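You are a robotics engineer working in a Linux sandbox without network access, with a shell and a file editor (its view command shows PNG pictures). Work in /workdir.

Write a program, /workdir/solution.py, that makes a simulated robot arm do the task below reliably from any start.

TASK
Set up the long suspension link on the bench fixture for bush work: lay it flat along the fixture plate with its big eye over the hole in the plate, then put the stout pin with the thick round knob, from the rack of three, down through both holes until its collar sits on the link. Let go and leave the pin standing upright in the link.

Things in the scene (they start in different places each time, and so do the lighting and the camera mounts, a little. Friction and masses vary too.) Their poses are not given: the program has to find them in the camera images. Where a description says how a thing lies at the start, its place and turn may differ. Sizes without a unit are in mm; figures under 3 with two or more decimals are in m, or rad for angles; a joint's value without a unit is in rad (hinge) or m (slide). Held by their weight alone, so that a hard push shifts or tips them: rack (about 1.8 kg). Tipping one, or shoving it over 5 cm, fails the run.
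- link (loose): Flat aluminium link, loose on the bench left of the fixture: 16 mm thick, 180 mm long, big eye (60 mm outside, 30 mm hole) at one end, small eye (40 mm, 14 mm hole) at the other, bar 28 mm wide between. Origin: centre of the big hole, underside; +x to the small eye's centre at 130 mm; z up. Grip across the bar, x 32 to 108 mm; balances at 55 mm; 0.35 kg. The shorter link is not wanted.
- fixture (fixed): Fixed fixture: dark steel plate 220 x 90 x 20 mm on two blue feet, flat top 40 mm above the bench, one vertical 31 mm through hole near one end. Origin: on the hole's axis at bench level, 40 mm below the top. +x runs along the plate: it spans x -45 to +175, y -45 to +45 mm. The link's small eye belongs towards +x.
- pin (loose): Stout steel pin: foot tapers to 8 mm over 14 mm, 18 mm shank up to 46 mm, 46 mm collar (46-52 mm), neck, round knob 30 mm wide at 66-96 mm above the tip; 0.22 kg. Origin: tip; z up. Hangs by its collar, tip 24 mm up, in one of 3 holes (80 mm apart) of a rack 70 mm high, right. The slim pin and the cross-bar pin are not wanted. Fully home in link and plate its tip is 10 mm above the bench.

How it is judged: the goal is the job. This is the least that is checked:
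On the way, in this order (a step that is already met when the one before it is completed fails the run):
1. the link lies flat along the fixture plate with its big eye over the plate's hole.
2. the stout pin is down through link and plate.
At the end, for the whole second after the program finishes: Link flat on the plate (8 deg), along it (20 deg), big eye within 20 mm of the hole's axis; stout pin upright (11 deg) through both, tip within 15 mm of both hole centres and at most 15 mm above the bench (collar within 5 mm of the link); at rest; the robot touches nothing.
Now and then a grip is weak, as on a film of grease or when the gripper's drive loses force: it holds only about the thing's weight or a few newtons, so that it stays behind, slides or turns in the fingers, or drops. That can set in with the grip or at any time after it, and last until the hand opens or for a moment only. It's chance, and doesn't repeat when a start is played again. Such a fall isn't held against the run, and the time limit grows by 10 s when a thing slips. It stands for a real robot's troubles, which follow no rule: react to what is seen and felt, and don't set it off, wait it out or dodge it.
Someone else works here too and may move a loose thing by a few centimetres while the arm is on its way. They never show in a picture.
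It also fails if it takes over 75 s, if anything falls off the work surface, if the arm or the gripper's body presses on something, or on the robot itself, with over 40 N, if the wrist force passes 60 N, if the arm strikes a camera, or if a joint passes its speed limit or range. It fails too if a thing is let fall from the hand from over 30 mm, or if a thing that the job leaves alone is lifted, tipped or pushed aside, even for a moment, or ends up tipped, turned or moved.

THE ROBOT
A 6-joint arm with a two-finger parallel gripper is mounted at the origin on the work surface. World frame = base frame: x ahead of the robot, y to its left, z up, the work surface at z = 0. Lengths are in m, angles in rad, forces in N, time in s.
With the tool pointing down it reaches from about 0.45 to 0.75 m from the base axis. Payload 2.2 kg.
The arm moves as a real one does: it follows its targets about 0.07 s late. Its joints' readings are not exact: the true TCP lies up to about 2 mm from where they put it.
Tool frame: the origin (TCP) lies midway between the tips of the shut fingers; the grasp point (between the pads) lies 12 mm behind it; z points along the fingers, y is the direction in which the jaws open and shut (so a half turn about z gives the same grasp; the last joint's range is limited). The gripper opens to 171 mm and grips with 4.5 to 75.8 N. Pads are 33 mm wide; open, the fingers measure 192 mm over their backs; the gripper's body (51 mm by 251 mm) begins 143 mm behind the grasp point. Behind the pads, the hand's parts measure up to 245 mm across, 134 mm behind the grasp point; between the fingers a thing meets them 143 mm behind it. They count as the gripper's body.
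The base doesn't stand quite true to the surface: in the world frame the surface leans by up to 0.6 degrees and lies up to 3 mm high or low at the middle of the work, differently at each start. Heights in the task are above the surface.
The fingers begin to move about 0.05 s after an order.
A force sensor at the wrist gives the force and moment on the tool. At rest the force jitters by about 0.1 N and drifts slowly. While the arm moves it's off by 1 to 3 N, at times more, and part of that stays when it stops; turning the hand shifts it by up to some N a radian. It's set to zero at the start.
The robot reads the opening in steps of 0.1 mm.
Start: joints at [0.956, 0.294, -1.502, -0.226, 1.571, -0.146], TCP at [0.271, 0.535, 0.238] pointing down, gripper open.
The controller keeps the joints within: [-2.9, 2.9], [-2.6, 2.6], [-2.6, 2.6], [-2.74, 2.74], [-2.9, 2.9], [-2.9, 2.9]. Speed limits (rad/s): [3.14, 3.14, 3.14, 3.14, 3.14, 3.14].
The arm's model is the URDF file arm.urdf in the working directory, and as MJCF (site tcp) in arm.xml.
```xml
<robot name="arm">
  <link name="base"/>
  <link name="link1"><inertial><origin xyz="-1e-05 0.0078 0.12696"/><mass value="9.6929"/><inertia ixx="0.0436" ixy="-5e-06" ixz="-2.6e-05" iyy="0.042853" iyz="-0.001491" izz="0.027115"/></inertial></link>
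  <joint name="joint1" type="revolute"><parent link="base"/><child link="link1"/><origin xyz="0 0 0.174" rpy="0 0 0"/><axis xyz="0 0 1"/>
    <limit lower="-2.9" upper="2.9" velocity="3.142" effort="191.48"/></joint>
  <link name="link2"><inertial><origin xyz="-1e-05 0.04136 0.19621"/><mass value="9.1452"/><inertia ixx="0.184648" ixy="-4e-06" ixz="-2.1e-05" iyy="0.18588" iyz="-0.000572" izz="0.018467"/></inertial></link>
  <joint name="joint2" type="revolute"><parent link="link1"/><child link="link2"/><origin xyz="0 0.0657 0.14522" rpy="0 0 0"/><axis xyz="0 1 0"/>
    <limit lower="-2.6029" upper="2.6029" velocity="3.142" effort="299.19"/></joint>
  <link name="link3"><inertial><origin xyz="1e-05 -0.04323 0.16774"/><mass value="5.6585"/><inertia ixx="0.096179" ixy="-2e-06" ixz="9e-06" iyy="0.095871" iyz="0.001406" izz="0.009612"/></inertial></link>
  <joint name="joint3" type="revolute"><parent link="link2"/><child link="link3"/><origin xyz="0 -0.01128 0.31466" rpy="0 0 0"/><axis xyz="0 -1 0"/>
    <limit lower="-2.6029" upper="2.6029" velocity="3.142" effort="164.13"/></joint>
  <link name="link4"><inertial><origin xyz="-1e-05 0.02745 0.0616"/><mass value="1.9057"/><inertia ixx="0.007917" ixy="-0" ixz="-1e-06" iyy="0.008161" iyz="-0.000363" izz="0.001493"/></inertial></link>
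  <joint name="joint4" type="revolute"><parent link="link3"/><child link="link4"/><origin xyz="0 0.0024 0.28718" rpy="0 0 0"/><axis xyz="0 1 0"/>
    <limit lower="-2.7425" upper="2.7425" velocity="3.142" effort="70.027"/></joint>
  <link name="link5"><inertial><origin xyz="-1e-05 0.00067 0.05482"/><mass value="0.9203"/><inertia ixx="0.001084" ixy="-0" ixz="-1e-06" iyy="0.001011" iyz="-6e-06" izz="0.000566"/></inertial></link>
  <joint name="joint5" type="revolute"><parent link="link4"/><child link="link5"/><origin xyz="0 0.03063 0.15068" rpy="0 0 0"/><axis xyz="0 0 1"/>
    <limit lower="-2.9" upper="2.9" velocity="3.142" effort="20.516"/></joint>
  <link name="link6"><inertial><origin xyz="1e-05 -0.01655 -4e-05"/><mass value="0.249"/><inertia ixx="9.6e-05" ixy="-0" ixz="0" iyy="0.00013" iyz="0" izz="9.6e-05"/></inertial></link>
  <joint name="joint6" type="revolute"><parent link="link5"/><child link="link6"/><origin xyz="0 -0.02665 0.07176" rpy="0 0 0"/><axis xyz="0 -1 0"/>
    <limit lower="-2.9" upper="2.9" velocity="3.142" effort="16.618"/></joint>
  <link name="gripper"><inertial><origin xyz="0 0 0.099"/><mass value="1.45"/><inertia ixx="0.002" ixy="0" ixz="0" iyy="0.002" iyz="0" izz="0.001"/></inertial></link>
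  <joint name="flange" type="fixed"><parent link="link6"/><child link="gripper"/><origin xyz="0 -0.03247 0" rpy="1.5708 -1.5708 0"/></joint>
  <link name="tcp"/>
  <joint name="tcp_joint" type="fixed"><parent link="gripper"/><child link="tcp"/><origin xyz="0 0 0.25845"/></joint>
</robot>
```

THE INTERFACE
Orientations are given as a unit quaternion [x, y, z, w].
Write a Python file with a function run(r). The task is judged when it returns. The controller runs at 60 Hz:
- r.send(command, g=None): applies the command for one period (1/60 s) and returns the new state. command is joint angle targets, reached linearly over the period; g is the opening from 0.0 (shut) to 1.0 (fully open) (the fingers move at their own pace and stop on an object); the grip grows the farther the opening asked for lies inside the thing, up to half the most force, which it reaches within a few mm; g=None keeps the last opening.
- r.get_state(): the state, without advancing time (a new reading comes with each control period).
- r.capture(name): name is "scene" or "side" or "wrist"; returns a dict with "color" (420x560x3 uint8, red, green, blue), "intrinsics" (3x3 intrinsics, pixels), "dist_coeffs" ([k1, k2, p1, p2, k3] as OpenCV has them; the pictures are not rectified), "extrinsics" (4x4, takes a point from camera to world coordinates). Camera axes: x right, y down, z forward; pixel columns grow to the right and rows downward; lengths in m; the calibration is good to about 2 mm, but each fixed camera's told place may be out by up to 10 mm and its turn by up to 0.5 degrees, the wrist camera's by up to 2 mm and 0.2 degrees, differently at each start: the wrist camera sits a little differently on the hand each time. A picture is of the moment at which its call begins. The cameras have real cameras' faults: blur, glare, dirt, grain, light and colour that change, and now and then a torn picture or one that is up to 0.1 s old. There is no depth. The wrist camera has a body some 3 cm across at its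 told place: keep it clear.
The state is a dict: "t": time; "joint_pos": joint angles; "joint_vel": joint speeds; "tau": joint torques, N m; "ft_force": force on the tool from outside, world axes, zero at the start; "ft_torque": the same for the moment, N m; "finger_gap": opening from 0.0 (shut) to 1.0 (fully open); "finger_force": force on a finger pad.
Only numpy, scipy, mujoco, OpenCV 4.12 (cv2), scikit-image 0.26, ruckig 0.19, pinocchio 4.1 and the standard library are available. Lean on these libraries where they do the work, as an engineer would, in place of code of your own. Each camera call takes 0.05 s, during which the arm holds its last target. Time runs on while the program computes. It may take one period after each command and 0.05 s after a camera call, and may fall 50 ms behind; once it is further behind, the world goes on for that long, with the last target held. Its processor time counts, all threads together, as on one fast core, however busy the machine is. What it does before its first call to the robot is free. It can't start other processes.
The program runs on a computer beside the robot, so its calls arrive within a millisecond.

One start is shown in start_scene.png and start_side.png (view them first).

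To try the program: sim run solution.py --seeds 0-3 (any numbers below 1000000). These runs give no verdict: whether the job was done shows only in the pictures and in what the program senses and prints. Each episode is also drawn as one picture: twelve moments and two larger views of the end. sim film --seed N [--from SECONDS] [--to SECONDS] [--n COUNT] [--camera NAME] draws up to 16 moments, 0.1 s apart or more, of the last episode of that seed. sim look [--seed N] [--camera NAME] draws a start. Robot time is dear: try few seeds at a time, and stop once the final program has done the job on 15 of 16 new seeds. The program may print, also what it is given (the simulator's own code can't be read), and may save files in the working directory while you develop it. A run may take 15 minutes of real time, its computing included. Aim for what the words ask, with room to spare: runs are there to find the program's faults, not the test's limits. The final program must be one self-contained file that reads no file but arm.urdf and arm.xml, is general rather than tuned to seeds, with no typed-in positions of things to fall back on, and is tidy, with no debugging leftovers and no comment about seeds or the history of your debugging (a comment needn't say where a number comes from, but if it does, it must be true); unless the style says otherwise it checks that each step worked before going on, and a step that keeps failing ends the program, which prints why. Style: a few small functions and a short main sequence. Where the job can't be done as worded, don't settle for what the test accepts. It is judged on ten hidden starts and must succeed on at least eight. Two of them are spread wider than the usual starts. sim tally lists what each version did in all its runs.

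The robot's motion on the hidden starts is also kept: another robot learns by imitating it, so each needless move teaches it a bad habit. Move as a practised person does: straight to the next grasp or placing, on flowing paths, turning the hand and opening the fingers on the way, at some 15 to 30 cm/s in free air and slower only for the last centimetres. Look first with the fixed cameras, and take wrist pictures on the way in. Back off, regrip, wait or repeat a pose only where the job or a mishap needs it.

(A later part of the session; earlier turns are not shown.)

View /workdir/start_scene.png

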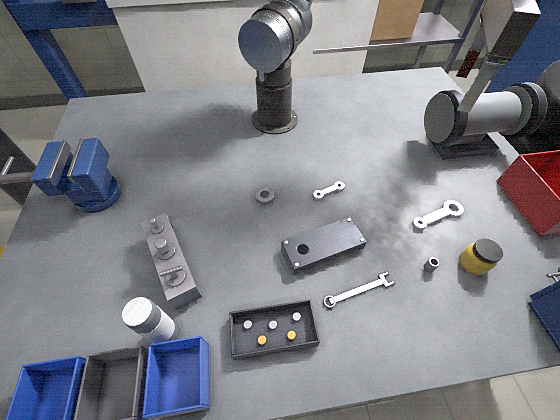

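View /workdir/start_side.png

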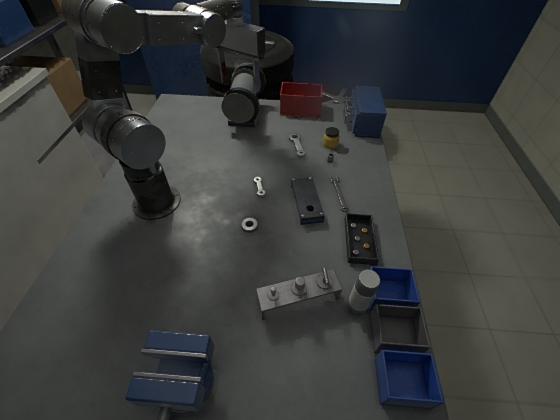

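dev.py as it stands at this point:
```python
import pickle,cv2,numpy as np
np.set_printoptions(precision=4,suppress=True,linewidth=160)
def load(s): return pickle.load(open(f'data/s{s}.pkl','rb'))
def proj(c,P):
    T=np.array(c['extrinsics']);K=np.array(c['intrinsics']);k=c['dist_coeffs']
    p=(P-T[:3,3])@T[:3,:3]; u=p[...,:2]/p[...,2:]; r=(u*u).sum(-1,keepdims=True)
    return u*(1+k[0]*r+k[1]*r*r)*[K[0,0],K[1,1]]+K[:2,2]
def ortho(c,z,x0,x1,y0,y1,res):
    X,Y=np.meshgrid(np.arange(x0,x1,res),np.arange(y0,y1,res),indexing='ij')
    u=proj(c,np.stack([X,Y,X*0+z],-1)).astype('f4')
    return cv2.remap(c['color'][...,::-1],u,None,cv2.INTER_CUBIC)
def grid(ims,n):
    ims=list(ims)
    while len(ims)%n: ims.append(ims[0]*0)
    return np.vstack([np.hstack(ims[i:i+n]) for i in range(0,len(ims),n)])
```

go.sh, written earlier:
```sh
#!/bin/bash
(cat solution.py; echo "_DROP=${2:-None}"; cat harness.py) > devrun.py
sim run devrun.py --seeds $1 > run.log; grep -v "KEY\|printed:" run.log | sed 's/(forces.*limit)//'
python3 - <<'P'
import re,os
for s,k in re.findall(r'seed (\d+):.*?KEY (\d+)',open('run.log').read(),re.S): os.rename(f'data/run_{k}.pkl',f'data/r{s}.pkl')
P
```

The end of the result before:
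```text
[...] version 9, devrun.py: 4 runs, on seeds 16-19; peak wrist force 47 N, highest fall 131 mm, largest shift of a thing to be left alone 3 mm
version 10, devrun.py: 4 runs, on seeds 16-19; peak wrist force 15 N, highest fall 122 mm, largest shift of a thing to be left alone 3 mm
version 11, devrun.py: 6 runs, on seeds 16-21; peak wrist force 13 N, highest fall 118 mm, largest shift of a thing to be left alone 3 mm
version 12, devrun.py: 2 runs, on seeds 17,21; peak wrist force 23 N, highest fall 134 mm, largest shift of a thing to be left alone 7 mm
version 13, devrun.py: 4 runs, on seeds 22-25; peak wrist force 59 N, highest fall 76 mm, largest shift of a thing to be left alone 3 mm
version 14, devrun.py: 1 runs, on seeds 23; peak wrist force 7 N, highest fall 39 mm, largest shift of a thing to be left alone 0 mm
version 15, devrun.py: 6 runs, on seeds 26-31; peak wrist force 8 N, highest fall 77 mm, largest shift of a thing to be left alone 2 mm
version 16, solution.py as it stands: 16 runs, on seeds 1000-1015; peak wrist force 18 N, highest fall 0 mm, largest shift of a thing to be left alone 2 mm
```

```bash
cd /workdir; cat > idle.py <<'E'
def run(r):
    q=r.get_state()["joint_pos"]
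    for _ in range(60*16): r.send(q)
E
sim run idle.py --seeds 14-15 | grep seed; sim tally | tail -2; mkdir -p dev && mv cap.* dev.py devrun.py ed.py ends.py films.py go.sh harness.py idle.py plot.py run.log show.py t?.py data old dev/; rm -rf __pycache__; ls
```

```text
seed 14: ran (17.3 s)
seed 15: ran (17.3 s)
seed 14 drawn, picture: /workdir/pics/film_94_14.png
seed 15 drawn, picture: /workdir/pics/film_94_15.png
version 16, solution.py as it stands: 16 runs, on seeds 1000-1015; peak wrist force 18 N, highest fall 0 mm, largest shift of a thing to be left alone 2 mm
version 17, idle.py: 2 runs, on seeds 14-15; peak wrist force 2 N, highest fall 0 mm, largest shift of a thing to be left alone 0 mm
arm.urdf
arm.xml
dev
pics
solution.py
start_scene.png
start_side.png
```

```bash
cd /workdir; (cat solution.py; echo '
def pick_pin(arm,job): arm.pause(1); job.done=True') > dev/a.py
(cat solution.py; echo '
def insert_pin(arm,job): arm.pause(3); job.done=True') > dev/b.py
(cat solution.py; echo '# full') > dev/c.py
for f in a b c; do cp dev/$f.py cut_$f.py; sim run cut_$f.py --seeds 14-15 | grep "peaks\|slip" | sed 's/(forces.*limit)//'; rm cut_$f.py; done; sim tally | tail -3
```

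```text
  peaks : {'wrist_N': 6.5, 'joint_speed': 0.37}
  peaks : {'wrist_N': 5.95, 'joint_speed': 0.24}
  peaks : {'wrist_N': 6.67, 'joint_speed': 0.37}
  peaks : {'wrist_N': 5.95, 'joint_speed': 0.33}
  peaks : {'wrist_N': 6.63, 'joint_speed': 0.43}
  peaks : {'wrist_N': 9.26, 'joint_speed': 0.33}
version 18, cut_a.py: 2 runs, on seeds 14-15; peak wrist force 6 N, highest fall 0 mm, largest shift of a thing to be left alone 0 mm
version 19, cut_b.py: 2 runs, on seeds 14-15; peak wrist force 7 N, highest fall 0 mm, largest shift of a thing to be left alone 1 mm
version 20, cut_c.py: 2 runs, on seeds 14-15; peak wrist force 9 N, highest fall 0 mm, largest shift of a thing to be left alone 2 mm
```

```bash
cd /workdir; for p in 0.5 10; do (cat solution.py; echo "
def insert_pin(arm,job): arm.pause($p); job.done=True") > cut.py; sim run cut.py --seeds 14-15 | grep "peaks\|slip" | sed 's/(forces.*limit)//'; done; rm cut.py; sim tally | tail -7
```

```text
  peaks : {'wrist_N': 6.69, 'joint_speed': 0.37}
  peaks : {'wrist_N': 9.26, 'joint_speed': 0.33}
  peaks : {'wrist_N': 6.62, 'joint_speed': 0.37}
  peaks : {'wrist_N': 5.95, 'joint_speed': 0.33}
version 16, solution.py as it stands: 16 runs, on seeds 1000-1015; peak wrist force 18 N, highest fall 0 mm, largest shift of a thing to be left alone 2 mm
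version 17, idle.py: 2 runs, on seeds 14-15; peak wrist force 2 N, highest fall 0 mm, largest shift of a thing to be left alone 0 mm
version 18, cut_a.py: 2 runs, on seeds 14-15; peak wrist force 6 N, highest fall 0 mm, largest shift of a thing to be left alone 0 mm
version 19, cut_b.py: 2 runs, on seeds 14-15; peak wrist force 7 N, highest fall 0 mm, largest shift of a thing to be left alone 1 mm
version 20, cut_c.py: 2 runs, on seeds 14-15; peak wrist force 9 N, highest fall 0 mm, largest shift of a thing to be left alone 2 mm
version 21, cut.py: 2 runs, on seeds 14-15; peak wrist force 9 N, highest fall 0 mm, largest shift of a thing to be left alone 2 mm
version 22, cut.py: 2 runs, on seeds 14-15; peak wrist force 7 N, highest fall 0 mm, largest shift of a thing to be left alone 2 mm
```

```bash
cd /workdir; (cat solution.py; cat <<'E'

import pickle
S=[]; F=[]
_take=take; _grip=Arm.grip; _tick=Arm.tick
def snap(arm): arm.pause(.7); S.append(arm.r.capture('wrist')); F.append(None)
def take(arm,goal,w):
    if w==PIN_KNOB: snap(arm)
    return _take(arm,goal,w)
def grip(arm,w):
    if w==PIN_KNOB: snap(arm)
    _grip(arm,w)
    if w==PIN_KNOB: snap(arm)
Arm.grip=grip
def insert_pin(arm,job):
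    snap(arm); job.done=True; pickle.dump((S,job.rack,job.plate),open(f'dev/snap{int(job.rack[1,3]*-1000)}.pkl','wb'))
E
) > cut.py; sim run cut.py --seeds 14-15 | grep peaks; rm cut.py; sim tally | tail -1; cd dev; python3 - <<'E'
from dev import *; import glob
cols=[]
for f in sorted(glob.glob('snap*.pkl')):
    S,R,P=pickle.load(open(f,'rb')); ims=[]
    for c in S:
        X,Y=np.meshgrid(np.arange(-.15,.15,.00035),np.arange(.06,-.06,-.00035))
        u=proj(c,np.dstack([X,Y,X*0+.073+P[2,3]])@R[:3,:3].T+R[:3,3]).astype('f4')
        im=cv2.remap(c['color'][...,::-1],u,None,cv2.INTER_CUBIC); im[::57,::3]=(0,0,255); im[::3,::57]=(0,0,255); ims.append(im)
    cols.append(np.vstack(ims))
cv2.imwrite('../pics/a.png',np.hstack(cols))
E
```

View /workdir/pics/a.png

```text
  peaks (forces smoothed over 0.04 s; joint_speed as a share of its limit): {'wrist_N': 6.53, 'joint_speed': 0.37}
  peaks (forces smoothed over 0.04 s; joint_speed as a share of its limit): {'wrist_N': 9.26, 'joint_speed': 0.33}
version 23, cut.py: 2 runs, on seeds 14-15; peak wrist force 9 N, highest fall 0 mm, largest shift of a thing to be left alone 2 mm
```

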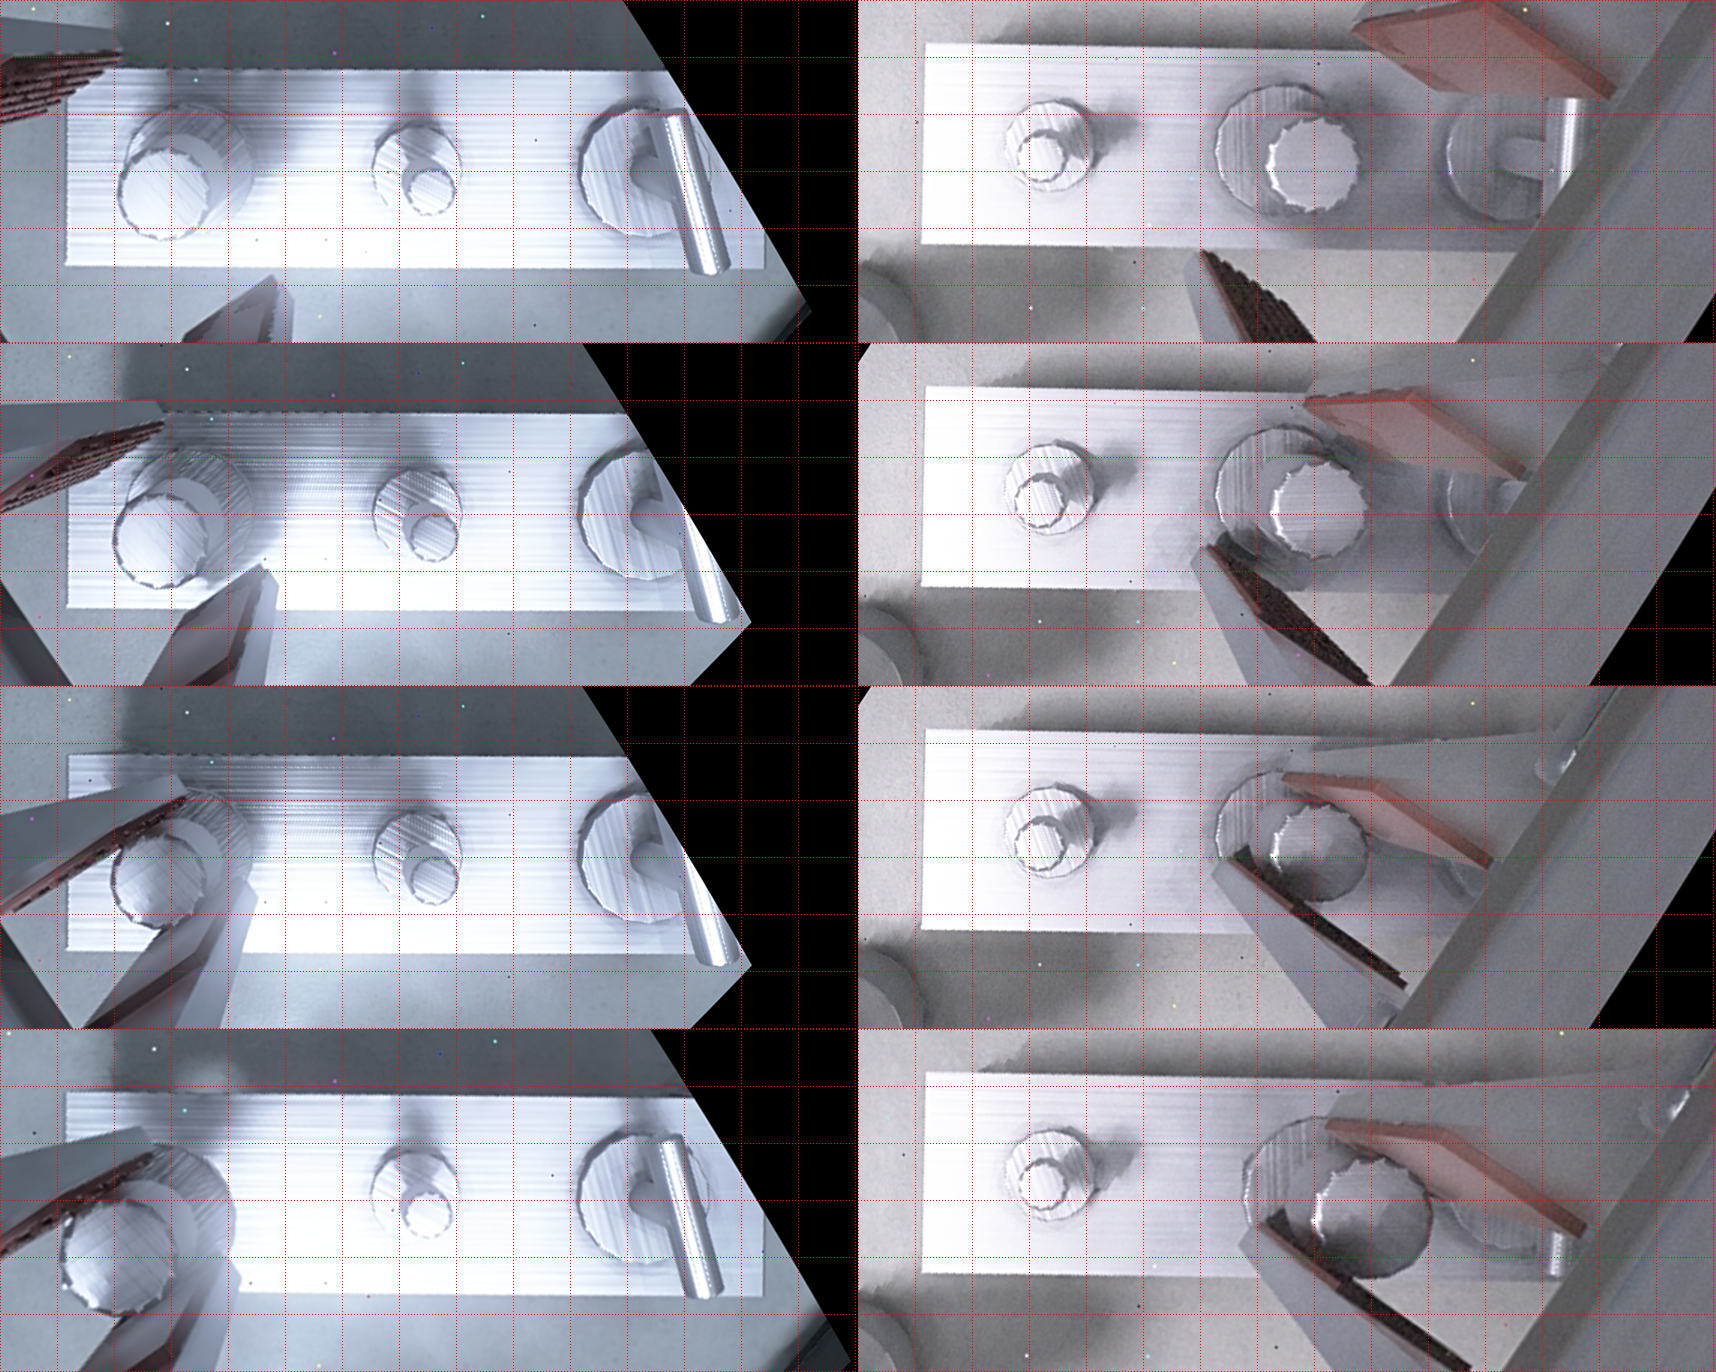

